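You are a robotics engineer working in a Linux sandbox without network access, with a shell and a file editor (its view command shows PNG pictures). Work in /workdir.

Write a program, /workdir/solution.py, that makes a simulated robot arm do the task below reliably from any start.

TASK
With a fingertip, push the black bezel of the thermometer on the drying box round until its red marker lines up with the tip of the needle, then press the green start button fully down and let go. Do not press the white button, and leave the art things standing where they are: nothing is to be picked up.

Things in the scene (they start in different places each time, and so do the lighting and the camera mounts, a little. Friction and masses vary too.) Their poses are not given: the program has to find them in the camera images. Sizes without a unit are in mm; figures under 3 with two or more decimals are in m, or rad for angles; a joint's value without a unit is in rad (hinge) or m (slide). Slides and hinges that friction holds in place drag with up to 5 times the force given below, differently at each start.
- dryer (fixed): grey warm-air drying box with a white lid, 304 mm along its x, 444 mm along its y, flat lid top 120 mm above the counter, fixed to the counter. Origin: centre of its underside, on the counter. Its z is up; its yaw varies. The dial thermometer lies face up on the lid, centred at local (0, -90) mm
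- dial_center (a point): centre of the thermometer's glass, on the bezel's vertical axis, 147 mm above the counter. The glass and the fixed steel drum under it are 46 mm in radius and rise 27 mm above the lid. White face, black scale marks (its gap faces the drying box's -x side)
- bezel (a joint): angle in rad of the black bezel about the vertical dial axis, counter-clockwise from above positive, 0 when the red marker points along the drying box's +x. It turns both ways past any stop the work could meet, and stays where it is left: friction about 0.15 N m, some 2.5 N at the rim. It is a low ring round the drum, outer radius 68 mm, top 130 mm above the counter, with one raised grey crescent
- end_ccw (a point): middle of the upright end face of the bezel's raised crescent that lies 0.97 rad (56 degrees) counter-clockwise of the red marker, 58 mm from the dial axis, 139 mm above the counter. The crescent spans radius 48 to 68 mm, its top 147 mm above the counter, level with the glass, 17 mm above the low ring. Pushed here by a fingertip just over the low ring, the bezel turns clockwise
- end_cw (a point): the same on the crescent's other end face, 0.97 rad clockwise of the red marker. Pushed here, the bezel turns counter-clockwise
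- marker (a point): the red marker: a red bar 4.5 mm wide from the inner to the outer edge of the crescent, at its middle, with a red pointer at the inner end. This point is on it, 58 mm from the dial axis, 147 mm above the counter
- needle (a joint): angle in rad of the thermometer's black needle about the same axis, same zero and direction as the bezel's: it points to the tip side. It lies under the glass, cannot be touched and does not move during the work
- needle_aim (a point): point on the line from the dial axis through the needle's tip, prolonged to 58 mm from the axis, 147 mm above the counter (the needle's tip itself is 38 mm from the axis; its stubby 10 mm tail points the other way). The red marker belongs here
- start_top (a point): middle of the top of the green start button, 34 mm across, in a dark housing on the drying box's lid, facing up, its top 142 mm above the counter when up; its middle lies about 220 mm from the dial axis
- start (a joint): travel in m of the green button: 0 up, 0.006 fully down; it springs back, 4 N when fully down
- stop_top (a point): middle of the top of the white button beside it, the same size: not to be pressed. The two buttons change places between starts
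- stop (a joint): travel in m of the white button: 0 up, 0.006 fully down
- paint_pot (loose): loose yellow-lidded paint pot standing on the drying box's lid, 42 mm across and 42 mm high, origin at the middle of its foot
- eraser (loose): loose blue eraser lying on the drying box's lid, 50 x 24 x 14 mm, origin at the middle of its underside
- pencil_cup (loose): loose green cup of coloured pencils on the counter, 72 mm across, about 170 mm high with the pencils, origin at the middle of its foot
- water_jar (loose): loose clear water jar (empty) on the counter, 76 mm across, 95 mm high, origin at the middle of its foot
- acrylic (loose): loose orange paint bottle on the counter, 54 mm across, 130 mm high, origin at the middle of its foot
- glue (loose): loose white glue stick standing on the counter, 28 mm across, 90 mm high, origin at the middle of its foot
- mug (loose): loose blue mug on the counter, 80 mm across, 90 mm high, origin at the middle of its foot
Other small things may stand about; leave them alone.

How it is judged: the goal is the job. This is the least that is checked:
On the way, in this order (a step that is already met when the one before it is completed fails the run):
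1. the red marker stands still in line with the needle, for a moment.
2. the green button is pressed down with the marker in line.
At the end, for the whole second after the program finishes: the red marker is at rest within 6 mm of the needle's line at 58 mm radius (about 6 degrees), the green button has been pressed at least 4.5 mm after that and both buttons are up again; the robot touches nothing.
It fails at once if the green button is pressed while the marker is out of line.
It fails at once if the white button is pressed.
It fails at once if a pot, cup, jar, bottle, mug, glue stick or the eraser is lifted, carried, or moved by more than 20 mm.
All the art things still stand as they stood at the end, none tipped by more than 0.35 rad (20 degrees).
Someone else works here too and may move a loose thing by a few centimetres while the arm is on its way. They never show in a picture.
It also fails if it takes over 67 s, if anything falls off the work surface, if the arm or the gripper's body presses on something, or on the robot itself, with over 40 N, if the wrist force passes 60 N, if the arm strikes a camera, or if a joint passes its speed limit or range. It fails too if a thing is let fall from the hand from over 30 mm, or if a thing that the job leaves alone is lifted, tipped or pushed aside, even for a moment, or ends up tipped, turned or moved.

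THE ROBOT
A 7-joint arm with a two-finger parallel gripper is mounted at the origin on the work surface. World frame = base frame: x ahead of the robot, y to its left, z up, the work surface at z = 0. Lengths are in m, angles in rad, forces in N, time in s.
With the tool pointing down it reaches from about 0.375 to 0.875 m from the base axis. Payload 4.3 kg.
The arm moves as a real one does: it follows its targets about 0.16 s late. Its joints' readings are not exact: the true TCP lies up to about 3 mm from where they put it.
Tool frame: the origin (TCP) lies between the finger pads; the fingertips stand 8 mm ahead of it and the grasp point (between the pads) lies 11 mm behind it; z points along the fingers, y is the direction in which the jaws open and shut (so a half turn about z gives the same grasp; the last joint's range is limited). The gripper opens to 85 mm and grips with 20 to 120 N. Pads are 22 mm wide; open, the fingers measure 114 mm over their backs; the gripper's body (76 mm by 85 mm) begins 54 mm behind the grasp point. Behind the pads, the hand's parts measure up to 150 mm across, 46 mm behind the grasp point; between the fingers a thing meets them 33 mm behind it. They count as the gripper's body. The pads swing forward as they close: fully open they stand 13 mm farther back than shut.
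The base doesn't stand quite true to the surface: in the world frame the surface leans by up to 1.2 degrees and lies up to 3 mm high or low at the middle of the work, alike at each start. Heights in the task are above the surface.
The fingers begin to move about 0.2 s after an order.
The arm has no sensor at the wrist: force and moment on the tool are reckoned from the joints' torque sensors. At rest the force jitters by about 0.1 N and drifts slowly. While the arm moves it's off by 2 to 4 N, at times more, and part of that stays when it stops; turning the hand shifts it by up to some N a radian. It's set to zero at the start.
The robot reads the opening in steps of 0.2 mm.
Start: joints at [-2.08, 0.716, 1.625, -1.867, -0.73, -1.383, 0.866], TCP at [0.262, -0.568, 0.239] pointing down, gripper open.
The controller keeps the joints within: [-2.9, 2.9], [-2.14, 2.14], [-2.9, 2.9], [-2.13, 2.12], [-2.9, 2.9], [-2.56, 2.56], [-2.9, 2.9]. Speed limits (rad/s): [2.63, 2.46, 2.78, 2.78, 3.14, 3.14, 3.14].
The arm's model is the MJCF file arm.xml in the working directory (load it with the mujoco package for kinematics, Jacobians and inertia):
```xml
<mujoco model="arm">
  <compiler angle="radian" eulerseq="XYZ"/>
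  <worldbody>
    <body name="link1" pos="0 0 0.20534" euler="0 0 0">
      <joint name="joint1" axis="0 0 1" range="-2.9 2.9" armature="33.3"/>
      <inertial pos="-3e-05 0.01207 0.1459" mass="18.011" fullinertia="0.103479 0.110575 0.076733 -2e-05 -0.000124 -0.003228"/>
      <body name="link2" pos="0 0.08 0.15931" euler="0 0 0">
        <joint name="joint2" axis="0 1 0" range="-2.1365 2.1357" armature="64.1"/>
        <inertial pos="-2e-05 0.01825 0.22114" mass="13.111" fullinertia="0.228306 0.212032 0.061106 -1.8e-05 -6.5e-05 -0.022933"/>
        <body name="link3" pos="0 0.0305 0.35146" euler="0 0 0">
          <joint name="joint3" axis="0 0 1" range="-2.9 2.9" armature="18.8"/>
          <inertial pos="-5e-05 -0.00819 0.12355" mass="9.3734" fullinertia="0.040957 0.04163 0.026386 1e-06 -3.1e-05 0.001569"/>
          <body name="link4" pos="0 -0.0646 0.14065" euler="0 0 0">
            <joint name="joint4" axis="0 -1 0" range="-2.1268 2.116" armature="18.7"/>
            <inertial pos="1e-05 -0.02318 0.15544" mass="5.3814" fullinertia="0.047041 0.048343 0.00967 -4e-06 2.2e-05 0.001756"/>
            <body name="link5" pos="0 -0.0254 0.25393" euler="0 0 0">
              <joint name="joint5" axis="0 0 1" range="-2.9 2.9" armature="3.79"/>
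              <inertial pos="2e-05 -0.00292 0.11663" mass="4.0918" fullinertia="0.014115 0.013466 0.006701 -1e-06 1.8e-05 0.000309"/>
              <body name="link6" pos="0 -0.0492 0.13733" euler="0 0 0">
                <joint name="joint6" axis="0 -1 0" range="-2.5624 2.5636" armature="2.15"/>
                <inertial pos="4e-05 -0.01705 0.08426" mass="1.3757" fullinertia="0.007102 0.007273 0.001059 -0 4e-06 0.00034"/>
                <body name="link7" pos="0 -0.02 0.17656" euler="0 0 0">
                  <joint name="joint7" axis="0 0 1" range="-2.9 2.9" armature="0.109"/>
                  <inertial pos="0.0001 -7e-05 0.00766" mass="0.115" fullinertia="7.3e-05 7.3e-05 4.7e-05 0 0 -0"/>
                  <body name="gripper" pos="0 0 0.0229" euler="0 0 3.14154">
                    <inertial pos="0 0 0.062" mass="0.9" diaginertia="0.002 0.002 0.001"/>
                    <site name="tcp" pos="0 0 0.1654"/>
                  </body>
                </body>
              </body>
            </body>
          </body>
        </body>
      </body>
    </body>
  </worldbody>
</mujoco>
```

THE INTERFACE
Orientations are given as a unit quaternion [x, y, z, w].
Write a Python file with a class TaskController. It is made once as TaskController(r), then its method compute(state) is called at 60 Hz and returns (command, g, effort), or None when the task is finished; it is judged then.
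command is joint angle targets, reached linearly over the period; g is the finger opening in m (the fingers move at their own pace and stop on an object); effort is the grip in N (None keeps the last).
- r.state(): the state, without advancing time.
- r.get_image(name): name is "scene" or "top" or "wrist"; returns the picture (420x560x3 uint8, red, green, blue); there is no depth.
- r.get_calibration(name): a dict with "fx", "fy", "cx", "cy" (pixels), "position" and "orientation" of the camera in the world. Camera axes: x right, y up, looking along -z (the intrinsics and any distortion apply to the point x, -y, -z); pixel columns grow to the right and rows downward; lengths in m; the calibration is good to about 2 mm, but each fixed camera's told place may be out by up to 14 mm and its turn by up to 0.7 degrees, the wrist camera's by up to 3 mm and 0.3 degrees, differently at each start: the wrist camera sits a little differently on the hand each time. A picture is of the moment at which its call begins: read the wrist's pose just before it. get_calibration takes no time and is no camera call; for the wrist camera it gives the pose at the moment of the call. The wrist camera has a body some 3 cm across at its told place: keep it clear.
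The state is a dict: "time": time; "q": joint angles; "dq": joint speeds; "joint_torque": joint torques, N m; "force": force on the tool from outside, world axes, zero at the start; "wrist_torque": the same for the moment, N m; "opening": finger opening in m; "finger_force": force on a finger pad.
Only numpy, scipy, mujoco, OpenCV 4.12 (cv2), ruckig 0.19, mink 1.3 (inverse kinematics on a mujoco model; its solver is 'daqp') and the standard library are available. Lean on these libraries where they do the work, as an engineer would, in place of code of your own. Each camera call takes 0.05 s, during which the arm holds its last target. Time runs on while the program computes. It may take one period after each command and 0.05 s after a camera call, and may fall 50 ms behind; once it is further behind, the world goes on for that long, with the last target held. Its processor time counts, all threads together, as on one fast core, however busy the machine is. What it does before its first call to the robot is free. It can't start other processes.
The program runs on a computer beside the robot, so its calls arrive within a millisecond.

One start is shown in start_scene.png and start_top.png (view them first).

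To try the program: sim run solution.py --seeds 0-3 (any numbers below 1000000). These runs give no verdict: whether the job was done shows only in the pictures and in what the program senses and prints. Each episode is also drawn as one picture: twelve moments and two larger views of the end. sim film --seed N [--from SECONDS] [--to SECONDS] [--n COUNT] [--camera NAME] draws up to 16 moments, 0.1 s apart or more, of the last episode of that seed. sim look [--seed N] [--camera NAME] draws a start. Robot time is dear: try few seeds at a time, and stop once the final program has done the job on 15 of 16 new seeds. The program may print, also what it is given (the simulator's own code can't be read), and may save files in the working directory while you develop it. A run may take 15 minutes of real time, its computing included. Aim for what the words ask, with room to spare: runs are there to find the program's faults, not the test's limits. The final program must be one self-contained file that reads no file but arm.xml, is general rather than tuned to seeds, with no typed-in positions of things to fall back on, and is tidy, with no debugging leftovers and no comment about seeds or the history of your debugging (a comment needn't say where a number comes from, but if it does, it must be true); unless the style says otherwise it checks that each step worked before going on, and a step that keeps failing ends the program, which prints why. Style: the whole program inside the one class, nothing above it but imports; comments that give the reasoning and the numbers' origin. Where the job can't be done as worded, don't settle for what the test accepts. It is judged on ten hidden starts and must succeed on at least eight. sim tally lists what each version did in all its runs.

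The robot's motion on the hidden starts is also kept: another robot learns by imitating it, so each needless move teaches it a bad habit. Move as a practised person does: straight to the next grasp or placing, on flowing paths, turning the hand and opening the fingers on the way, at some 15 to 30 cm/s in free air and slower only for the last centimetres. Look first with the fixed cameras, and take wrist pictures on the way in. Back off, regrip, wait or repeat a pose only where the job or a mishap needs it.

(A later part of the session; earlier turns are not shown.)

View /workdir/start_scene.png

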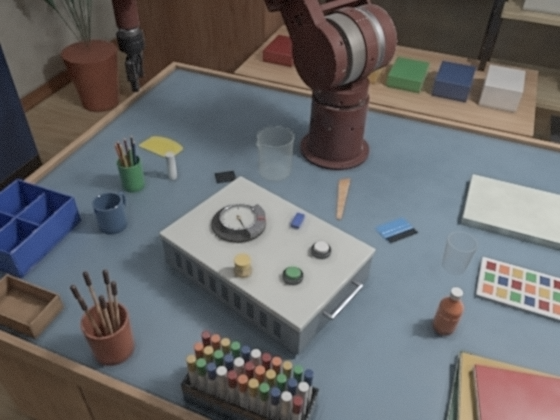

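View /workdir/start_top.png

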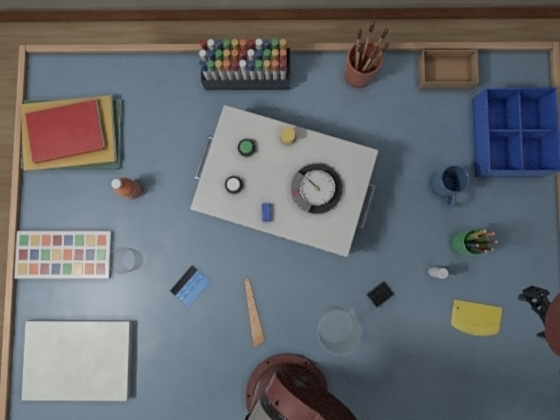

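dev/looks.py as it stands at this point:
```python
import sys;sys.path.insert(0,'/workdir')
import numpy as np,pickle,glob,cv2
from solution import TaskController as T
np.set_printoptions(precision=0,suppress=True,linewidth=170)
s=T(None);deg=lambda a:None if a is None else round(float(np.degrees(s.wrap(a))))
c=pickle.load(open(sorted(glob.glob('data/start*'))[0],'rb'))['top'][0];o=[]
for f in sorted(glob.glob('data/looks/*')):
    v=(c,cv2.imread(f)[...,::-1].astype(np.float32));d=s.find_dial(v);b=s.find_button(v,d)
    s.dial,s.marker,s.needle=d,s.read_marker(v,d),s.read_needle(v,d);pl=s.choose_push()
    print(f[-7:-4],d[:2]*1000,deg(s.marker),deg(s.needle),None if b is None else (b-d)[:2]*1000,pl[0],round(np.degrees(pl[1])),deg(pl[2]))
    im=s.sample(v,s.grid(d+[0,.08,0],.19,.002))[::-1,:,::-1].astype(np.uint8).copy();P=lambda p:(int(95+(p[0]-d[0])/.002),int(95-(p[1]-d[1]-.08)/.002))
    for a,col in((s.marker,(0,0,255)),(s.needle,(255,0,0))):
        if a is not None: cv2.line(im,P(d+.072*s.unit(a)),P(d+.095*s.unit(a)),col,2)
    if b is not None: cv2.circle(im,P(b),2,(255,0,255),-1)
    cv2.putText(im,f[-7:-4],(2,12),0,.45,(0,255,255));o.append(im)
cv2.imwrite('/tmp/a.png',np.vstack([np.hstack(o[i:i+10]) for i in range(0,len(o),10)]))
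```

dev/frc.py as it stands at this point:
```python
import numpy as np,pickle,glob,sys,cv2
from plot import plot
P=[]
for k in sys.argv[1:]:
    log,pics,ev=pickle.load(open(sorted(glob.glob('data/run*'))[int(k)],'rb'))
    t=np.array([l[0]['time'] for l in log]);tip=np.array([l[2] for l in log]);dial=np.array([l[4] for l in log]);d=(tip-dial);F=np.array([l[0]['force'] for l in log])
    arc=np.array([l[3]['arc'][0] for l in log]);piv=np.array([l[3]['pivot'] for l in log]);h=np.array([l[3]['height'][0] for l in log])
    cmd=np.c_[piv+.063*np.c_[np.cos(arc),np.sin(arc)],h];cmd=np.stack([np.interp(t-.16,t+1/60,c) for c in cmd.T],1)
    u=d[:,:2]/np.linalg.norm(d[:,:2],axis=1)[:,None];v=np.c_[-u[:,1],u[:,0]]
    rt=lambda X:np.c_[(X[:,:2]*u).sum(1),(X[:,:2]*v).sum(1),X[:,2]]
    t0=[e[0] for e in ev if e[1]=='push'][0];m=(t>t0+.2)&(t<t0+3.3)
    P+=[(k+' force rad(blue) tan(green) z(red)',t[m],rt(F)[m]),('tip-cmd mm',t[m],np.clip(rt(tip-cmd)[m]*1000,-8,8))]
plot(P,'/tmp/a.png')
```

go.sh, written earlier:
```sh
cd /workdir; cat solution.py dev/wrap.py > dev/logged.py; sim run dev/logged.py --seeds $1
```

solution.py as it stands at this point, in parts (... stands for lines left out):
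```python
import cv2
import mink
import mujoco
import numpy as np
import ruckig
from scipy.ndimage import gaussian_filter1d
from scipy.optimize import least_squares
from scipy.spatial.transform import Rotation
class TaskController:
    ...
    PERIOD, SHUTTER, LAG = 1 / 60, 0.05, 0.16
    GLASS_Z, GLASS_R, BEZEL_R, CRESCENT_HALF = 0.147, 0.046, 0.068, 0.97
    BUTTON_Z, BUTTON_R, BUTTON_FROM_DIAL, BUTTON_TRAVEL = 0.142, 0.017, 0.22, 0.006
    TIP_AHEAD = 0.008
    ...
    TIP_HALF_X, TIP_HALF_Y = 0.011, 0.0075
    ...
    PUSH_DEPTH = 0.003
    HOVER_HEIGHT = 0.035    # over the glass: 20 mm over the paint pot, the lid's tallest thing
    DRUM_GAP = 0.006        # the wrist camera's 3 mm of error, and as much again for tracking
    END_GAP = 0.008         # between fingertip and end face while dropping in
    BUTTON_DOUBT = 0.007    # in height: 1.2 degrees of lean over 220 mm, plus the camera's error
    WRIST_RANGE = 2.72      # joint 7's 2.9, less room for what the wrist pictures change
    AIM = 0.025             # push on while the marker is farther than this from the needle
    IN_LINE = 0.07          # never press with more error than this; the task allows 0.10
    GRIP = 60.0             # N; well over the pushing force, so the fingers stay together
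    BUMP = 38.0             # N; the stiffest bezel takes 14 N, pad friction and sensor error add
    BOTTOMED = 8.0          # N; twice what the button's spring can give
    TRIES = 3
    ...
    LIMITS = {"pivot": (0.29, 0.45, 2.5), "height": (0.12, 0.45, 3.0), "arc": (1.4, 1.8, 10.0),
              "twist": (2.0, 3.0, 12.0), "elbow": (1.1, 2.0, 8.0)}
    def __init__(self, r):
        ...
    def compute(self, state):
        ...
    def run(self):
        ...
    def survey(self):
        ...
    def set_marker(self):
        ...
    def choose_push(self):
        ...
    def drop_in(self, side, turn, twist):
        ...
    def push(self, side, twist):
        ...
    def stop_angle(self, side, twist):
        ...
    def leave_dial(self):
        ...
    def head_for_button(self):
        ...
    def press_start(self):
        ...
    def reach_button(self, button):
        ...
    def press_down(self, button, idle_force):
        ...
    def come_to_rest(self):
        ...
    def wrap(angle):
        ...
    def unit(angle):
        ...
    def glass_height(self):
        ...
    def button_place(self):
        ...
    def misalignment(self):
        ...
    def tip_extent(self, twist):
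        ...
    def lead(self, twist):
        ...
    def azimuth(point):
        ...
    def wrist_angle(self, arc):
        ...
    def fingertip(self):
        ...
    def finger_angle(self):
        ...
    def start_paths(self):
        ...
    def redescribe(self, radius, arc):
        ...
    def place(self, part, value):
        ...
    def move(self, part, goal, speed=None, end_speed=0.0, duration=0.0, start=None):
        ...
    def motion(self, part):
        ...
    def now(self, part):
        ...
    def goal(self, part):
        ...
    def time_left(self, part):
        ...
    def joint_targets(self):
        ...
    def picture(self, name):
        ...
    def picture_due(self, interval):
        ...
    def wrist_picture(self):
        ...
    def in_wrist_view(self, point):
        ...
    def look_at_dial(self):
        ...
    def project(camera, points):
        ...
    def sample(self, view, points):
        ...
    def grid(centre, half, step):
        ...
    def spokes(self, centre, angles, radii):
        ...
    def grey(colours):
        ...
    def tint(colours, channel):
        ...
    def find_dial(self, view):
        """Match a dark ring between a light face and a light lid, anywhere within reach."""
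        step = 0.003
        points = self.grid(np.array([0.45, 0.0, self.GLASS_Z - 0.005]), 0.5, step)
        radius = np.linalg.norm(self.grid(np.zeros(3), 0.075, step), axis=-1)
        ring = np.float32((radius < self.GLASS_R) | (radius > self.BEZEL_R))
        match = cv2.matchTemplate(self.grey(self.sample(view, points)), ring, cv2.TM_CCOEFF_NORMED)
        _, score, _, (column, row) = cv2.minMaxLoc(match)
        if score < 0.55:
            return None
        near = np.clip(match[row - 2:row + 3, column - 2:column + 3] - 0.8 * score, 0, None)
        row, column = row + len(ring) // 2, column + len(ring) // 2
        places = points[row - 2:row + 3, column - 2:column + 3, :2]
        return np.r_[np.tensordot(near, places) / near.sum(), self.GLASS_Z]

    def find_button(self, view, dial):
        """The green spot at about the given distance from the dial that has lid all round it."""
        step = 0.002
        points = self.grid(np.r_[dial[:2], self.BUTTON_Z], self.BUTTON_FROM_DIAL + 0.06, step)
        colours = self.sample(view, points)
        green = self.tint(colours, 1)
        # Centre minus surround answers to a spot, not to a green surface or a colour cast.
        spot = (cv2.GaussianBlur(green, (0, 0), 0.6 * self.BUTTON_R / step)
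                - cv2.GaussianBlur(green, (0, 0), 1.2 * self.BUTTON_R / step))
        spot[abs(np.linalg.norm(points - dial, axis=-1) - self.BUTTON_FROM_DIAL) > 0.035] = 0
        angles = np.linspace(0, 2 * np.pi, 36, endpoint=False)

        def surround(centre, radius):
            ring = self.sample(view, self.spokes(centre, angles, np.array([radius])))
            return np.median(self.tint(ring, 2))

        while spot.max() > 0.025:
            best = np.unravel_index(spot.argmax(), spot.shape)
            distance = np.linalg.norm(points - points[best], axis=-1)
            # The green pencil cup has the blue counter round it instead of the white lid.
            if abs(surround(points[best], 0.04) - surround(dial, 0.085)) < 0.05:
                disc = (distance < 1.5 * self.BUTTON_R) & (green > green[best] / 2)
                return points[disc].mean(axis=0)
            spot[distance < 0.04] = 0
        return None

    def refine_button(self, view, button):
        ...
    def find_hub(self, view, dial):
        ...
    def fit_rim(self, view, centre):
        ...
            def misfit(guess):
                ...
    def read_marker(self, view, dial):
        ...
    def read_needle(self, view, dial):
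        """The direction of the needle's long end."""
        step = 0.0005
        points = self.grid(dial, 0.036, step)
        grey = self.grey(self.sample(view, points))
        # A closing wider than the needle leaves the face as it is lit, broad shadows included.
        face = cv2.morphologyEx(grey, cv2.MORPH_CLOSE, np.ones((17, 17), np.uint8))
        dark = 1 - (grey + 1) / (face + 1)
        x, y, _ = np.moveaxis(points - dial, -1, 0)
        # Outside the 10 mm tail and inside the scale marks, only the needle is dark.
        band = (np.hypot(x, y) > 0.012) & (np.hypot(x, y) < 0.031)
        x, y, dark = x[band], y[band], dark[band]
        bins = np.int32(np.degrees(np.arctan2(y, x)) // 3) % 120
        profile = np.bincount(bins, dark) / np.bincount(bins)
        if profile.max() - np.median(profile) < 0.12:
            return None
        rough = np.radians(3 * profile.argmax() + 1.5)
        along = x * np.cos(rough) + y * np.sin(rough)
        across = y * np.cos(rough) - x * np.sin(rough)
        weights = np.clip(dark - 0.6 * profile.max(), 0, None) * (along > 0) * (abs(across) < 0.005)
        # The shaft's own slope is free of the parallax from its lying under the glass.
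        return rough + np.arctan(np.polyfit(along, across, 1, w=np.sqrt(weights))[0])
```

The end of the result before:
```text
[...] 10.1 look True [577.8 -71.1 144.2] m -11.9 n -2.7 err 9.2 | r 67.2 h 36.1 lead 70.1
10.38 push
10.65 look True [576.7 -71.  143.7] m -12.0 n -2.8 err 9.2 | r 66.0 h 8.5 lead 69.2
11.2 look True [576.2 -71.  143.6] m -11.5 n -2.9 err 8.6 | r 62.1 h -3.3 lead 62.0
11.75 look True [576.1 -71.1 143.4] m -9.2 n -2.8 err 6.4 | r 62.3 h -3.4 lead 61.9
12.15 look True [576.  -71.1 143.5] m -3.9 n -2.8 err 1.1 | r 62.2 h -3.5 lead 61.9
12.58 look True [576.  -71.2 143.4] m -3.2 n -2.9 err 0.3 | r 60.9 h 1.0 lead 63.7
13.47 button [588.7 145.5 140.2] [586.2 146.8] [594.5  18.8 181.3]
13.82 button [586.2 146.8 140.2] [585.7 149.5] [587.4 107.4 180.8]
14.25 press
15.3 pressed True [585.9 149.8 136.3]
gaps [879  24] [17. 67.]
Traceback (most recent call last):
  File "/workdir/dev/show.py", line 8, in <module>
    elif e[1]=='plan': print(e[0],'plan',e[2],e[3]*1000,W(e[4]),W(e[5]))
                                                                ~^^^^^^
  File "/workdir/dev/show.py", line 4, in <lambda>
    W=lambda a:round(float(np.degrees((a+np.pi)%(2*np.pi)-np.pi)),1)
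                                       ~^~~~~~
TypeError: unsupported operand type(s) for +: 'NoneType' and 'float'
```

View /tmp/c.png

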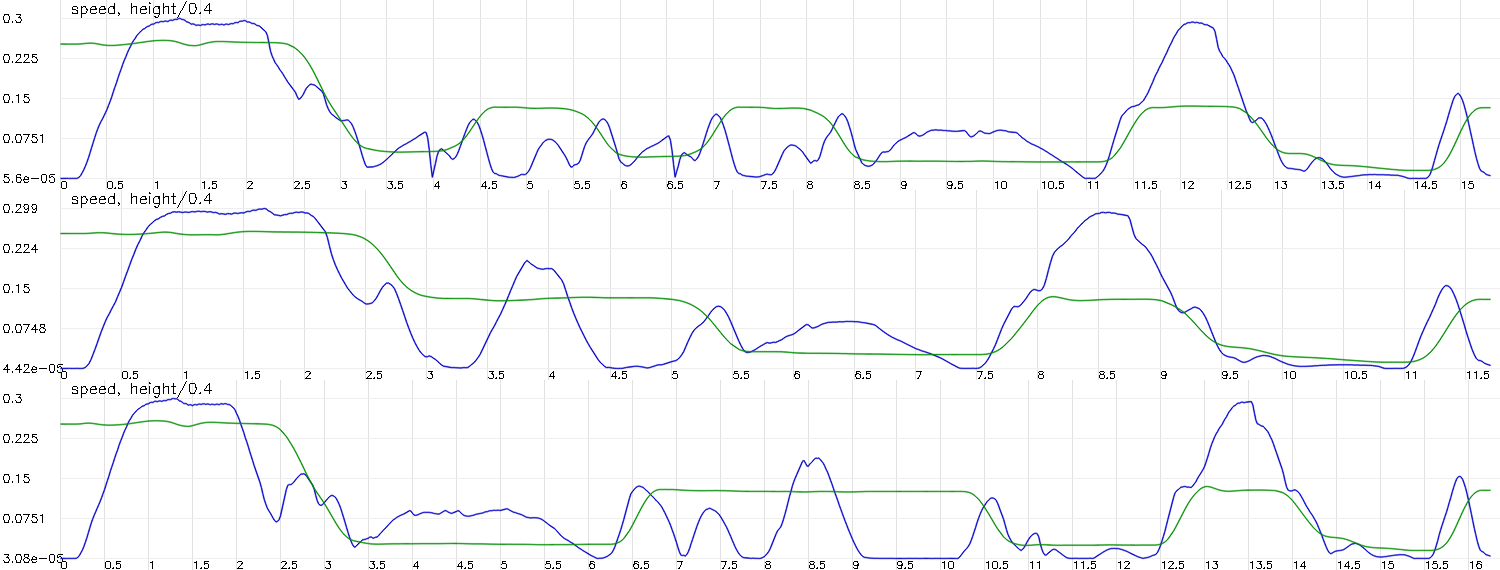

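```bash
cd /workdir; python - <<'E'
s=open('solution.py').read()
def rep(a,b,n=1):
    global s
    assert s.count(a)==n,(a,s.count(a))
    s=s.replace(a,b)
a=s.index("        near = np.clip(match[row");b=s.index("    def find_button")
s=s[:a]+'''        edge = len(ring) // 2
        places = points[edge:-edge, edge:-edge, :2]
        near = np.linalg.norm(places - places[row, column], axis=-1) < 3 * step
        weights = np.clip(match[near] - 0.8 * score, 0, None)
        return np.r_[np.average(places[near], axis=0, weights=weights), self.GLASS_Z]

'''+s[b:]
rep('''        # The shaft's own slope''','''        if np.ptp(along[weights > 0]) < 0.014:      # cut short by the picture's edge, or by glare
            return None
        # The shaft's own slope''')
open('solution.py','w').write(s)
E
cat > dev/fuzz.py <<'E'
import sys;sys.path.insert(0,'/workdir')
import numpy as np
from solution import TaskController as T
s=T(None);rng=np.random.default_rng(0);bad=n=0;jump=0
for ep in range(3000):
    for part,dim,sc in(('pivot',2,.5),('arc',1,3),('height',1,.1),('twist',1,3)):
        s.clock=0;s.place(part,rng.normal(size=dim));g=s.now(part)+rng.uniform(-1,1,dim)*sc
        for k in range(40):
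            p=s.now(part);n+=1
            try: s.move(part,g,duration=rng.uniform(-.2,2) if part=='twist' else 0)
            except Exception as e: bad+=1;print(part,type(e),str(e)[:90]) if bad<6 else 0
            jump=max(jump,abs(s.now(part)-p).max())
            s.clock+=rng.choice([1/60,1/60,1/60,.067,.3]);g=g+rng.normal(size=dim)*sc*rng.choice([0,1e-7,1e-4,1e-3,1e-2])
print(bad,n,jump)
E
python dev/fuzz.py; python dev/looks.py | grep -c None; cat solution.py
```

```text
pivot <class 'ruckig.RuckigError'> 
[ruckig] error in step 2 in dof: 1 for t sync: 0.000000 input: 
inp.synchronization = Syn
pivot <class 'ruckig.RuckigError'> 
[ruckig] error in step 2 in dof: 1 for t sync: 0.316509 input: 
inp.synchronization = Syn
2 480000 0
0
import cv2
import mink
import mujoco
import numpy as np
import ruckig
from scipy.ndimage import gaussian_filter1d
from scipy.optimize import least_squares
from scipy.spatial.transform import Rotation


class TaskController:
    """Turns the thermometer's bezel to its needle, then presses the green button.

    The shut fingertips drop in behind one end of the crescent and sweep round the dial. The
    hand turns with the bezel, which keeps the wrist camera over the dial, so marker and needle
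    are compared in one and the same picture all the way. Lengths are in m, angles in rad about
    the world's z; "side" is +1 for a counter-clockwise push and -1 for a clockwise one.
    Steps are generators that yield once per control period.
    """

    # From the task and the robot's description.
    PERIOD, SHUTTER, LAG = 1 / 60, 0.05, 0.16
    GLASS_Z, GLASS_R, BEZEL_R, CRESCENT_HALF = 0.147, 0.046, 0.068, 0.97
    BUTTON_Z, BUTTON_R, BUTTON_FROM_DIAL, BUTTON_TRAVEL = 0.142, 0.017, 0.22, 0.006
    TIP_AHEAD = 0.008
    # Half sizes of the shut fingertips: the pads' 22 mm width, and about 15 mm over both pads.
    TIP_HALF_X, TIP_HALF_Y = 0.011, 0.0075

    # The finger's back has a shoulder about 9 mm above its tip (seen in wrist pictures) that
    # would ride on the crescent. So the tip goes only 5 mm down the end face: this much, and
    # the 2 mm by which the arm settles under its target.
    PUSH_DEPTH = 0.003
    HOVER_HEIGHT = 0.035    # over the glass: 20 mm over the paint pot, the lid's tallest thing
    DRUM_GAP = 0.006        # the wrist camera's 3 mm of error, and as much again for tracking
    END_GAP = 0.008         # between fingertip and end face while dropping in
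    BUTTON_DOUBT = 0.007    # in height: 1.2 degrees of lean over 220 mm, plus the camera's error
    WRIST_RANGE = 2.72      # joint 7's 2.9, less room for what the wrist pictures change
    AIM = 0.025             # push on while the marker is farther than this from the needle
    IN_LINE = 0.07          # never press with more error than this; the task allows 0.10
    GRIP = 60.0             # N; well over the pushing force, so the fingers stay together
    BUMP = 38.0             # N; the stiffest bezel takes 14 N, pad friction and sensor error add
    BOTTOMED = 8.0          # N; twice what the button's spring can give
    TRIES = 3

    # Speed, acceleration and jerk of the parts that the hand's motion is the sum of.
    LIMITS = {"pivot": (0.29, 0.45, 2.5), "height": (0.12, 0.45, 3.0), "arc": (1.4, 1.8, 10.0),
              "twist": (2.0, 3.0, 12.0), "elbow": (1.1, 2.0, 8.0)}

    def __init__(self, r):
        cv2.setNumThreads(1)    # all threads' time counts, so more of them only cost
        model = mujoco.MjModel.from_xml_path("arm.xml")
        self.planned, self.sensed = mink.Configuration(model), mink.Configuration(model)
        self.hand_task = mink.FrameTask("tcp", "site", position_cost=1.0, orientation_cost=0.5)
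        self.elbow_task = mink.PostureTask(model, cost=np.array([0, 0, 0.02, 0, 0, 0, 0]))
        self.joint_limits = [mink.ConfigurationLimit(model, min_distance_from_limits=0.03)]
        self.r = r
        self.state = None
        self.paths = {}
        self.clock = self.early = self.last_picture = 0.0
        self.radius = self.GLASS_R + self.DRUM_GAP + self.TIP_HALF_X
        self.depth = self.PUSH_DEPTH
        self.dial = self.marker = self.needle = self.button_offset = None
        self.script = self.run()

    def compute(self, state):
        self.state = state
        self.clock = max(self.clock, state["time"])
        if next(self.script, "finished") == "finished":
            return None
        self.clock = max(self.clock, state["time"] + self.PERIOD + self.early)
        return self.joint_targets(), 0.0, self.GRIP

    # ---------------------------------------------------------------- the job

    def run(self):
        self.start_paths()
        try:
            self.survey()
            yield from self.set_marker()
            yield from self.press_start()
        except RuntimeError as reason:
            print(f"Giving up: {reason}")
        yield from self.come_to_rest()

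    def survey(self):
        """Find dial, marker, needle and green button with a fixed camera."""
        for name in ("top", "scene"):
            view = self.picture(name)
            dial = self.find_dial(view)
            if dial is None:
                continue
            marker, button = self.read_marker(view, dial), self.find_button(view, dial)
            if marker is not None and button is not None:
                # Should glare hide the needle from afar, the wrist camera will supply it.
                self.dial, self.marker, self.needle = dial, marker, self.read_needle(view, dial)
                # As an offset it sheds most of the camera's error once the dial is seen close.
                self.button_offset = (button - dial)[:2]
                return
        raise RuntimeError("neither fixed camera shows the dial's marker and the green button")

    def set_marker(self):
        """Leaves the hand on its way to the button, with the marker confirmed in line."""
        for _ in range(self.TRIES):
            side, turn, twist = self.choose_push()
            trouble = yield from self.drop_in(side, turn, twist)
            if not trouble:
                trouble = yield from self.push(side, twist)
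                if trouble:
                    self.place("arc", self.finger_angle())
                # Ease off the end face while rising, or the finger would drag the bezel on.
                self.move("arc", self.now("arc") - side * 0.06)
            self.move("height", self.glass_height() + self.HOVER_HEIGHT)
            if not trouble:
                trouble = yield from self.leave_dial()
            if not trouble:
                return
            print(f"Bezel: {trouble}")
            self.move("pivot", self.dial[:2])
            yield from self.come_to_rest()
            if (yield from self.look_at_dial()) and abs(self.misalignment()) < self.IN_LINE:
                self.head_for_button()
                return
        raise RuntimeError(f"the marker is not on the needle after {self.TRIES} tries")

    def choose_push(self):
        """The side, the turn and the hand's twist from facing the dial that need least motion.

        The twist is zero unless joint 7 would run out of range during the sweep.
        """
        gap = np.pi if self.needle is None else self.misalignment()
        options = []
        for side in (1, -1):
            turn = side * gap % (2 * np.pi)
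            middle = self.wrist_angle(self.marker + side * (turn / 2 - self.lead(0.0)))
            reach = abs(middle) + turn / 2 + self.END_GAP / self.radius
            excess = max(0.0, reach - self.WRIST_RANGE)
            options.append((turn + 2 * excess, side, turn, np.sign(middle) * excess))
        return min(options)[1:]

    def drop_in(self, side, turn, twist):
        """Travel to the crescent's trailing end and sink behind it. Returns any trouble."""
        radius = self.GLASS_R + self.DRUM_GAP + self.tip_extent(twist)[0]
        behind = side * (self.lead(twist) + self.END_GAP / radius)
        # Of the equivalent entry angles, the one from which joint 7 can make the whole sweep.
        middle = self.wrist_angle(self.marker + side * (turn / 2 - self.lead(0.0)))
        entry = self.azimuth(self.dial) - middle - np.pi - side * turn / 2
        entry += self.wrap(self.marker - behind - entry)
        self.redescribe(radius, entry)
        # Aim short by what a fixed camera can be out: the wrist camera's correction comes too
        # late to brake for, but it can always lengthen the way.
        way = self.dial[:2] - self.now("pivot")
        self.move("pivot", self.dial[:2] - way * 0.025 / max(np.linalg.norm(way), 0.025))
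        self.move("twist", twist, duration=self.time_left("pivot") - 0.1)
        self.move("elbow", 0.0)     # elbow up, or joint 4 meets its limit at the dial's near side

        aimed = sure = lowering = sinking = False
        deadline = self.clock + 7.0
        # The sweep may start before the descent ends: closing END_GAP takes it 0.45 s.
        while not sinking or self.time_left("height") > 0.38:
            if self.clock > deadline:
                return "the wrist camera cannot make out the dial"
            if np.linalg.norm(self.state["force"]) > self.BUMP:
                return "the hand bumped on its way in"
            if self.picture_due(0.25) and self.in_wrist_view(self.dial):
                before = self.dial
                if (yield from self.look_at_dial()):
                    if abs(self.wrap(self.misalignment() - side * turn)) > 0.25:
                        return "the needle is not where it seemed from afar"
                    aimed, sure = True, np.linalg.norm(self.dial - before) < self.DRUM_GAP
                    self.move("pivot", self.dial[:2])
                    self.move("arc", entry + self.wrap(self.marker - behind - entry))
                    if sinking:
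                        self.move("height", self.glass_height() - self.depth)
            if not aimed and self.time_left("pivot") < 0.35:
                aimed = True        # no good picture so far: go the whole way and look there
                self.move("pivot", self.dial[:2])
            # Timed to make one curve with the travel, but past hovering height only when two
            # sightings agree and the hand is all but over its place.
            to_go = max(self.time_left("pivot"), self.time_left("twist"))
            if aimed and not lowering and to_go < 0.85:
                lowering = True
                self.move("height", self.glass_height() + self.HOVER_HEIGHT)
            if sure and not sinking and to_go < 0.55:
                sinking = True
                self.move("height", self.glass_height() - self.depth)
            yield
        return None

    def push(self, side, twist):
        """Sweep the crescent along until the marker meets the needle. Returns any trouble."""
        stop, give, lift = self.stop_angle(side, twist), 0.0, 0.0
        times, arcs, deadline = [], [], self.clock + 8.0
        while self.clock < deadline:
            if np.linalg.norm(self.state["force"]) > self.BUMP:
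                return "the bezel resists too much"
            # A strong upward force is the finger's shoulder on the crescent: ease up, slowly.
            if self.state["force"][2] > 12.0 and lift < 0.002:
                lift += 0.003 * self.PERIOD
                self.move("height", self.glass_height() - self.depth + lift)
            # The arm gives by some mm under the bezel's drag. That shows as the finger trailing
            # the target of one lag ago, and the goal is set as much farther on.
            times.append(self.clock)
            arcs.append(self.now("arc")[0])
            finger = self.finger_angle()
            trail = side * (np.interp(self.state["time"] - self.LAG, times, arcs) - finger)
            give += 0.15 * (np.clip(trail, 0.0, 0.15) - give)
            # Aim a shade short: the arm runs on a little, and the bezel cannot be pulled back.
            self.move("arc", stop + side * (give - self.AIM / 2))
            there = side * (stop - finger) < self.AIM
            if self.picture_due(0.1 if there else 0.5) and (yield from self.look_at_dial()):
                finger, stop = self.finger_angle(), self.stop_angle(side, twist)
                if side * self.wrap(self.marker - finger) < self.CRESCENT_HALF:
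                    self.depth += 0.003
                    return "the fingertip slipped over the crescent"
                if there and side * (stop - finger) < self.AIM:
                    return None
                self.move("pivot", self.dial[:2])
                self.move("height", self.glass_height() - self.depth + lift)
            yield
        return "the marker did not reach the needle"

    def stop_angle(self, side, twist):
        """The finger's angle at which the marker will be on the needle."""
        finger = self.finger_angle()
        # A marker a little past the needle must not count as a whole turn short of it.
        short = (side * self.misalignment() + 1.0) % (2 * np.pi) - 1.0
        # Before contact, reckon with 4 mm less slack than there should be: stopping short is
        # mended by the next picture, overshooting only by changing ends.
        slack = side * self.wrap(self.marker - finger) - self.lead(twist) - 0.004 / self.radius
        return finger + side * (short + max(0.0, slack))

    def leave_dial(self):
        """Set off for the button, reading the dial once the finger is off it. Returns trouble."""
        while self.now("height")[0] < self.glass_height() + 0.002:
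            yield
        self.head_for_button()
        # The hand follows its target one lag later, so it is still over the dial then.
        clear = self.clock + self.LAG
        while self.clock < clear:
            yield
        for _ in range(self.TRIES):
            if (yield from self.look_at_dial()):
                error = self.misalignment()
                if abs(error) < self.IN_LINE:
                    return None
                return f"the marker is {np.degrees(error):.1f} degrees off"
        return "the dial cannot be read after the push"

    def head_for_button(self):
        """Travel to over the button; the heading swings with the arm, so joint 7 can rest."""
        button = self.button_place()
        arm = self.radius * self.unit(self.goal("arc")[0])
        swing = self.azimuth(button) - self.azimuth(np.r_[self.goal("pivot"), 0.0] + arm)
        self.move("pivot", (button - arm)[:2])
        self.move("twist", self.goal("twist") + swing, duration=self.time_left("pivot") - 0.2)

    def press_start(self):
        button = self.button_place()
        for _ in range(self.TRIES):
            idle_force = yield from self.reach_button(button)
            pressed = yield from self.press_down(button, idle_force)
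            # Drop what the target is ahead of the finger at once: each mm of it is some 20 N.
            self.place("height", self.fingertip()[2])
            self.move("height", self.glass_height() + self.HOVER_HEIGHT)
            if pressed:
                return
            print("Button: it did not go down to its stop")
            yield from self.come_to_rest()
        raise RuntimeError(f"the green button is not pressed after {self.TRIES} tries")

    def reach_button(self, button):
        """Curve down to just over the button, correcting its place from wrist pictures.

        Returns the upward force that is read on the way, with nothing touched.
        """
        arm = self.radius * self.unit(self.goal("arc")[0])
< truncated lines 285-363 >
...  return tcp.apply(np.array([0.0, 0.0, self.TIP_AHEAD]))

    def finger_angle(self):
        """Where round the dial the fingertip really is, counted like the planned arc."""
        x, y, _ = self.fingertip() - self.dial
        arc = self.now("arc")[0]
        return arc + self.wrap(np.arctan2(y, x) - arc)

    # ---------------------------------------------------------------- motion
    # The fingertip is at pivot + radius * unit(arc), at the given height, and the tool's x (the
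    # camera's side) points at the pivot, turned by the twist. Each part has a jerk-limited path
    # of its own that can be re-aimed at any time, so strokes overlap and flow into each other.

    def start_paths(self):
        self.planned.update(self.state["q"])
        tool = self.planned.get_transform_frame_to_world("tcp", "site").rotation().as_matrix()
        arc = np.arctan2(tool[1, 0], tool[0, 0]) - np.pi
        tip = self.fingertip()
        for part, value in (("pivot", (tip - self.radius * self.unit(arc))[:2]), ("arc", arc),
                            ("height", tip[2]), ("twist", 0.0), ("elbow", self.state["q"][2])):
            self.place(part, value)

    def redescribe(self, radius, arc):
        """Give the resting hand a new radius and arc, without moving it."""
        old_arc = self.now("arc")[0]
        shift = self.radius * self.unit(old_arc) - radius * self.unit(arc)
        self.place("pivot", self.now("pivot") + shift[:2])
        self.place("twist", self.now("twist") + old_arc - arc)
        self.place("arc", arc)
        self.radius = radius

    def place(self, part, value):
        """Put a part at rest at a value."""
        value = np.atleast_1d(value)
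        self.move(part, value, start=(value, 0 * value, 0 * value))

    def move(self, part, goal, speed=None, end_speed=0.0, duration=0.0, start=None):
        """Send a part to a goal, by default from where it is and at the speed it has."""
        goal = np.array(goal, dtype=float, ndmin=1)
        size = len(goal)
        top_speed, acceleration, jerk = self.LIMITS[part]
        start = start or self.motion(part)
        # Ruckig limits each axis by itself; scaled so, the limit holds along a diagonal too.
        way = abs(goal - start[0]) + 1e-9
        top_speed *= way.max() / np.linalg.norm(way)
        request = ruckig.InputParameter(size)
        request.current_position, request.current_velocity, request.current_acceleration = (
            list(values) for values in start)
        request.target_position, request.target_velocity = list(goal), [end_speed] * size
        request.max_velocity = [speed or top_speed] * size
        request.max_acceleration, request.max_jerk = [acceleration] * size, [jerk] * size
        request.synchronization = ruckig.Synchronization.Phase      # straight, where it can be
        if duration > 0:
            request.minimum_duration = duration
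        path = ruckig.Trajectory(size)
        ruckig.Ruckig(size).calculate(request, path)
        self.paths[part] = (path, self.clock, goal)

    def motion(self, part):
        """A part's position, speed and acceleration."""
        path, began, _ = self.paths[part]
        return np.array(path.at_time(self.clock - began))

    def now(self, part):
        return self.motion(part)[0]

    def goal(self, part):
        return self.paths[part][2]

    def time_left(self, part):
        path, began, _ = self.paths[part]
        return began + path.duration - self.clock

    def joint_targets(self):
        arc = self.now("arc")[0]
        position = (np.r_[self.now("pivot"), self.now("height") + self.TIP_AHEAD]
                    + self.radius * self.unit(arc))
        heading = arc + np.pi + self.now("twist")[0]
        rotation = mink.SO3.from_z_radians(heading) @ mink.SO3.from_x_radians(np.pi)
        self.hand_task.set_target(mink.SE3.from_rotation_and_translation(rotation, position))
        posture = np.zeros(7)
        posture[2] = self.now("elbow")[0]
        self.elbow_task.set_target(posture)
        for _ in range(2):
            velocity = mink.solve_ik(self.planned, [self.hand_task, self.elbow_task], self.PERIOD,
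                                     "daqp", damping=1e-6, limits=self.joint_limits)
            self.planned.integrate_inplace(velocity, self.PERIOD)
        return self.planned.q.copy()

    # ---------------------------------------------------------------- vision
    # Pictures are resampled on level planes of known height, so everything is measured in m.

    def picture(self, name):
        calibration = self.r.get_calibration(name)
        return calibration, self.r.get_image(name).astype(np.float32)

    def picture_due(self, interval):
        return self.clock - self.last_picture >= interval

    def wrist_picture(self):
        """The target to be held is sent half a camera call early, so the arm keeps its pace."""
        self.early = self.SHUTTER / 2
        yield
        self.early = 0.0
        self.last_picture = self.clock
        return self.picture("wrist")

    def in_wrist_view(self, point):
        """Whether a point is well inside the picture and above the fingers, at about row 270."""
        column, row = self.project(self.r.get_calibration("wrist"), point)
        return 50 < column < 510 and 20 < row < 250

    def look_at_dial(self):
        """Update dial, marker and needle from a wrist picture. Returns whether it was good."""
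        view = yield from self.wrist_picture()
        dial = self.fit_rim(view, self.find_hub(view, self.dial))
        marker = None if dial is None else self.read_marker(view, dial)
        if marker is None:
            return False
        # The needle stands still, so an earlier reading serves when glare hides it.
        needle = self.read_needle(view, dial)
        self.dial, self.marker = dial, marker
        self.needle = self.needle if needle is None else needle
        return self.needle is not None

    @staticmethod
    def project(camera, points):
        turn = Rotation.from_quat(camera["orientation"]).as_matrix()
        x, y, z = np.moveaxis((points - camera["position"]) @ turn, -1, 0)
        return (np.float32(camera["cx"] - camera["fx"] * x / z),
                np.float32(camera["cy"] + camera["fy"] * y / z))

    def sample(self, view, points):
        """The colours at a 2-D array of world points; black outside the picture."""
        camera, image = view
        return cv2.remap(image, *self.project(camera, points), cv2.INTER_LINEAR)

    @staticmethod
    def grid(centre, half, step):
        """A level square of world points."""
        count = round(half / step)
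        x, y = np.meshgrid(*[np.arange(-count, count + 1) * step] * 2)
        return centre + np.stack([x, y, 0 * x], axis=-1)

    def spokes(self, centre, angles, radii):
        """Level world points round a centre: a row per angle, a column per radius."""
        return centre + self.unit(angles)[:, None] * radii[None, :, None]

    @staticmethod
    def grey(colours):
        return cv2.cvtColor(colours, cv2.COLOR_RGB2GRAY)

    @staticmethod
    def tint(colours, channel):
        """How far one channel stands above both others, as a share of the brightness."""
        own = colours[..., channel]
        others = np.maximum(colours[..., channel - 1], colours[..., channel - 2])
        return (own - others) / (np.maximum(own, others) + 20)

    def find_dial(self, view):
        """Match a dark ring between a light face and a light lid, anywhere within reach."""
        step = 0.003
        points = self.grid(np.array([0.45, 0.0, self.GLASS_Z - 0.005]), 0.5, step)
        radius = np.linalg.norm(self.grid(np.zeros(3), 0.075, step), axis=-1)
        ring = np.float32((radius < self.GLASS_R) | (radius > self.BEZEL_R))
        match = cv2.matchTemplate(self.grey(self.sample(view, points)), ring, cv2.TM_CCOEFF_NORMED)
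        _, score, _, (column, row) = cv2.minMaxLoc(match)
        if score < 0.55:
            return None
        edge = len(ring) // 2
        places = points[edge:-edge, edge:-edge, :2]
        near = np.linalg.norm(places - places[row, column], axis=-1) < 3 * step
        weights = np.clip(match[near] - 0.8 * score, 0, None)
        return np.r_[np.average(places[near], axis=0, weights=weights), self.GLASS_Z]

    def find_button(self, view, dial):
        """The green spot at about the given distance from the dial that has lid all round it."""
        step = 0.002
        points = self.grid(np.r_[dial[:2], self.BUTTON_Z], self.BUTTON_FROM_DIAL + 0.06, step)
        colours = self.sample(view, points)
        green = self.tint(colours, 1)
        # Centre minus surround answers to a spot, not to a green surface or a colour cast.
        spot = (cv2.GaussianBlur(green, (0, 0), 0.6 * self.BUTTON_R / step)
                - cv2.GaussianBlur(green, (0, 0), 1.2 * self.BUTTON_R / step))
        spot[abs(np.linalg.norm(points - dial, axis=-1) - self.BUTTON_FROM_DIAL) > 0.035] = 0
        angles = np.linspace(0, 2 * np.pi, 36, endpoint=False)

        def surround(centre, radius):
            ring = self.sample(view, self.spokes(centre, angles, np.array([radius])))
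            return np.median(self.tint(ring, 2))

        while spot.max() > 0.025:
            best = np.unravel_index(spot.argmax(), spot.shape)
            distance = np.linalg.norm(points - points[best], axis=-1)
            # The green pencil cup has the blue counter round it instead of the white lid.
            if abs(surround(points[best], 0.04) - surround(dial, 0.085)) < 0.05:
                disc = (distance < 1.5 * self.BUTTON_R) & (green > green[best] / 2)
                return points[disc].mean(axis=0)
            spot[distance < 0.04] = 0
        return None

    def refine_button(self, view, button):
        """The middle of the green patch in a wrist picture, if the fingers hide little of it."""
        step = 0.0005
        # The patch takes in the button's side, so its middle lies a little under the top.
        points = self.grid(button - [0, 0, 0.003], 2 * self.BUTTON_R, step)
        green = self.tint(self.sample(view, points), 1)
        patch = np.uint8(green > max(0.05, np.percentile(green, 92) / 2))
        outlines, _ = cv2.findContours(patch, cv2.RETR_EXTERNAL, cv2.CHAIN_APPROX_NONE)
        if not outlines:
            return None
        outline = max(outlines, key=cv2.contourArea)
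        middle, radius = cv2.minEnclosingCircle(outline)
        whole = cv2.contourArea(outline) > 0.8 * np.pi * radius ** 2
        if not whole or abs(radius * step / self.BUTTON_R - 1.05) > 0.15:
            return None
        return points[0, 0, :2] + step * np.array(middle)

    def find_hub(self, view, dial):
        """The needle's brass hub near the supposed centre; that centre if none shows."""
        step = 0.0007
        points = self.grid(dial, 0.04, step)    # a fixed camera can be out by some 30 mm
        red, green, blue = cv2.split(self.sample(view, points))
        yellow = cv2.GaussianBlur(np.minimum(red, green) - blue, (0, 0), 0.003 / step)
        best = np.unravel_index(yellow.argmax(), yellow.shape)
        return points[best] if yellow[best] - np.median(yellow) > 6 else dial

    def fit_rim(self, view, centre):
        """The glass's centre in 3-D, from the known radius of the drum's bright outer edge."""
        eye = view[0]["position"]
        marker = self.read_marker(view, centre)
        if marker is None:
            return None
        # Beside the grey crescent the edge has too little contrast.
        clear = self.CRESCENT_HALF + 0.1
        angles = marker + np.linspace(clear, 2 * np.pi - clear, 80)
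        for span, fine in ((0.007, False), (0.002, True)):
            points = self.spokes(centre, angles, self.GLASS_R + np.arange(-span, span, 0.0002))
            grey = self.grey(self.sample(view, points))
            # In the logarithm the step onto the black ring beats those within the face, but it
            # lies a little too far out; plain brightness then places it better.
            slope = gaussian_filter1d(grey if fine else np.log(grey + 5), 2, axis=1, order=1,
                                      mode="nearest")
            rays = (points[np.arange(len(angles)), slope.argmin(axis=1)] - eye)[grey.min(1) > 0]
            if len(rays) < 30:
                return None

            def misfit(guess):
                hits = eye + rays * (guess[2] - eye[2]) / rays[:, 2:]
                return np.linalg.norm(hits - guess, axis=1) - self.GLASS_R

            fit = least_squares(misfit, centre, loss="cauchy", f_scale=0.0004, max_nfev=25)
            centre = fit.x
        # Lean and height of the surface cannot put the glass more than 15 mm from its height.
        good = np.mean(abs(fit.fun) < 0.0006) > 0.7 and abs(centre[2] - self.GLASS_Z) < 0.015
        return centre if good else None

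    def read_marker(self, view, dial):
        """The direction of the red bar on the crescent."""
        angles = np.radians(np.arange(0, 360, 0.5))
        colours = self.sample(view, self.spokes(dial, angles, np.linspace(0.051, 0.065, 15)))
        red = gaussian_filter1d(self.tint(colours, 0).mean(axis=1), 2, mode="wrap")
        red -= np.median(red)
        if red.max() < 0.05:
            return None
        peak = angles[red.argmax()]
        offsets = self.wrap(angles - peak)
        weights = np.clip(red - red.max() / 2, 0, None) * (abs(offsets) < 0.2)
        return peak + np.average(offsets, weights=weights)

    def read_needle(self, view, dial):
        """The direction of the needle's long end."""
        step = 0.0005
        points = self.grid(dial, 0.036, step)
        grey = self.grey(self.sample(view, points))
        # A closing wider than the needle leaves the face as it is lit, broad shadows included.
        face = cv2.morphologyEx(grey, cv2.MORPH_CLOSE, np.ones((17, 17), np.uint8))
        dark = 1 - (grey + 1) / (face + 1)
        x, y, _ = np.moveaxis(points - dial, -1, 0)
        # Outside the 10 mm tail and inside the scale marks, only the needle is dark.
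        band = (np.hypot(x, y) > 0.012) & (np.hypot(x, y) < 0.031)
        x, y, dark = x[band], y[band], dark[band]
        bins = np.int32(np.degrees(np.arctan2(y, x)) // 3) % 120
        profile = np.bincount(bins, dark) / np.bincount(bins)
        if profile.max() - np.median(profile) < 0.12:
            return None
        rough = np.radians(3 * profile.argmax() + 1.5)
        along = x * np.cos(rough) + y * np.sin(rough)
        across = y * np.cos(rough) - x * np.sin(rough)
        weights = np.clip(dark - 0.6 * profile.max(), 0, None) * (along > 0) * (abs(across) < 0.005)
        if np.ptp(along[weights > 0]) < 0.014:      # cut short by the picture's edge, or by glare
            return None
        # The shaft's own slope is free of the parallax from its lying under the glass.
        return rough + np.arctan(np.polyfit(along, across, 1, w=np.sqrt(weights))[0])
```

```bash
cd /workdir; python - <<'E'
s=open('solution.py').read()
def rep(a,b,n=1):
    global s
    assert s.count(a)==n,(a,s.count(a))
    s=s.replace(a,b)
rep('''        ruckig.Ruckig(size).calculate(request, path)
''','''        try:
            ruckig.Ruckig(size).calculate(request, path)
        except ruckig.RuckigError:      # matching the axes' times can fail from rounding
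            request.synchronization = ruckig.Synchronization.No
            ruckig.Ruckig(size).calculate(request, path)
''')
rep("# Ease off the end face while rising, or the finger would drag the bezel on.","# Take back the arm's give while rising, so the finger does not scrape the face.")
rep("# Lean and height of the surface cannot put the glass more than 15 mm from its height.","# The surface's, the joints' and the camera's errors add up to less than 15 mm in height.")
rep('''so everything is measured in m.
''','''so everything is measured in m.
    # The detection thresholds lie well under the weakest responses measured in sample pictures.
''')
rep('''            yield from self.press_start()
''','''            yield from self.press_start()
            print(f"Done: marker {np.degrees(abs(self.misalignment())):.1f} degrees from the "
                  "needle, green button pressed to its stop")
''')
rep('''    # Speed, acceleration and jerk of the parts that the hand's motion is the sum of.
''','''    # Speed, acceleration and jerk of the parts that the hand's motion is the sum of: 29 cm/s in
    # free air, 9 cm/s round the dial, and the joints well inside their speed limits.
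''')
rep("# all threads' time counts, so more of them only cost","# every thread's time counts, so more threads gain nothing")
rep('''        # Sink''','''''',0)
rep('''        self.move("twist", self.goal("twist") + swing, duration=self.time_left("pivot") - 0.2)
''','''        self.move("twist", self.goal("twist") + swing, duration=self.time_left("pivot") - 0.2)
''')
rep('''    def press_start(self):
''','''    def press_start(self):
        """Press the green button to its stop and rise off it."""
''')
open('solution.py','w').write(s)
E
python dev/fuzz.py; awk 'length>100' solution.py; sim run solution.py --seeds 200-203
```

```text
0 480000 0
seed 200: ran (11.32 s)
  peaks (forces smoothed over 0.04 s; joint_speed as a share of its limit): {'wrist_N': 19.66, 'joint_speed': 0.54}
  printed:
    Done: marker 0.6 degrees from the needle, green button pressed to its stop
seed 201: ran (11.08 s)
  peaks (forces smoothed over 0.04 s; joint_speed as a share of its limit): {'wrist_N': 19.59, 'joint_speed': 0.54}
  printed:
    Done: marker 0.0 degrees from the needle, green button pressed to its stop
seed 202: ran (11.95 s)
  peaks (forces smoothed over 0.04 s; joint_speed as a share of its limit): {'wrist_N': 23.11, 'joint_speed': 0.55}
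  printed:
    Done: marker 1.0 degrees from the needle, green button pressed to its stop
seed 203: ran (10.78 s)
  peaks (forces smoothed over 0.04 s; joint_speed as a share of its limit): {'wrist_N': 20.93, 'joint_speed': 0.56}
  printed:
    Done: marker 3.1 degrees from the needle, green button pressed to its stop
seed 200 drawn, picture: /workdir/pics/film_37_200.png
seed 201 drawn, picture: /workdir/pics/film_37_201.png
seed 202 drawn, picture: /workdir/pics/film_37_202.png
seed 203 drawn, picture: /workdir/pics/film_37_203.png
4 run
```

View /workdir/pics/film_37_203.png

```bash
cd /workdir; bash dev/go.sh 203; python dev/show.py -1; python dev/frc.py -1
```

View /tmp/a.png

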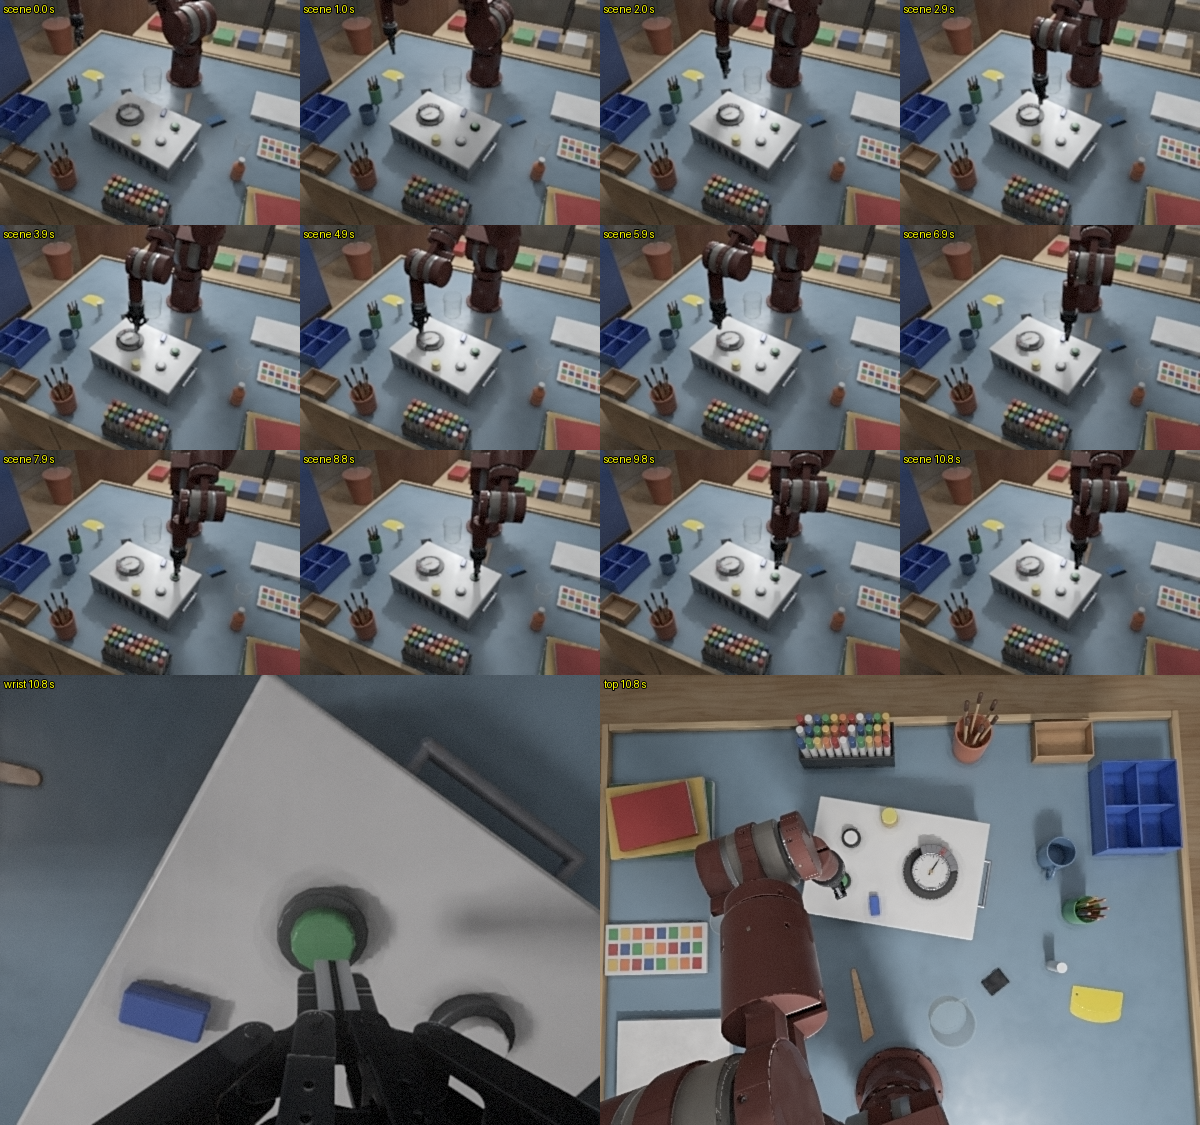

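```text
seed 203: ran (10.78 s)
  peaks (forces smoothed over 0.04 s; joint_speed as a share of its limit): {'wrist_N': 20.93, 'joint_speed': 0.56}
  printed:
    Done: marker 3.1 degrees from the needle, green button pressed to its stop
seed 203 drawn, picture: /workdir/pics/film_38_203.png
1 run
0.0 plan (1, np.float64(1.9402737244072403), np.float64(-0.0)) [572.4 -75.7 147. ] -145.6 -34.4
2.05 look True [578.5 -99.  146.5] m -147.1 n -34.6 err 112.4 | r 144.7 h 85.4 lead 2.3
2.35 look True [578.9 -97.4 146.2] m -147.1 n -35.1 err 112.0 | r 89.0 h 84.5 lead 30.3
2.65 look True [579.  -97.  144.4] m -147.1 n -35.1 err 112.0 | r 70.4 h 62.3 lead 60.6
2.85 push
3.2 look True [578.2 -96.9 143.4] m -147.1 n -35.5 err 111.5 | r 63.0 h 2.6 lead 70.0
3.75 look True [578.4 -97.  143.7] m -137.1 n -35.1 err 102.0 | r 64.3 h -3.2 lead 61.7
4.3 look True [578.6 -96.9 143.8] m -95.7 n -35.2 err 60.5 | r 64.5 h -3.4 lead 61.5
4.85 look True [578.5 -96.5 143.5] m -52.1 n -35.4 err 16.7 | r 62.4 h -3.2 lead 62.1
5.22 look True [578.4 -96.4 143.4] m -35.9 n -36.1 err -0.2 | r 61.8 h -3.0 lead 62.4
5.65 look True [578.4 -96.3 143.9] m -33.4 n -36.5 err -3.1 | r 61.7 h 1.9 lead 65.1
6.67 button [561.8 128.9 140.4] [563.  131.3] [564.5  26.3 181.3]
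7.02 button [563.  131.3 140.4] [562.5 132.3] [559.9 105.  179.9]
7.4 press
8.52 pressed True [562.7 132.3 136. ]
gaps [520  12] [17. 67.]
```

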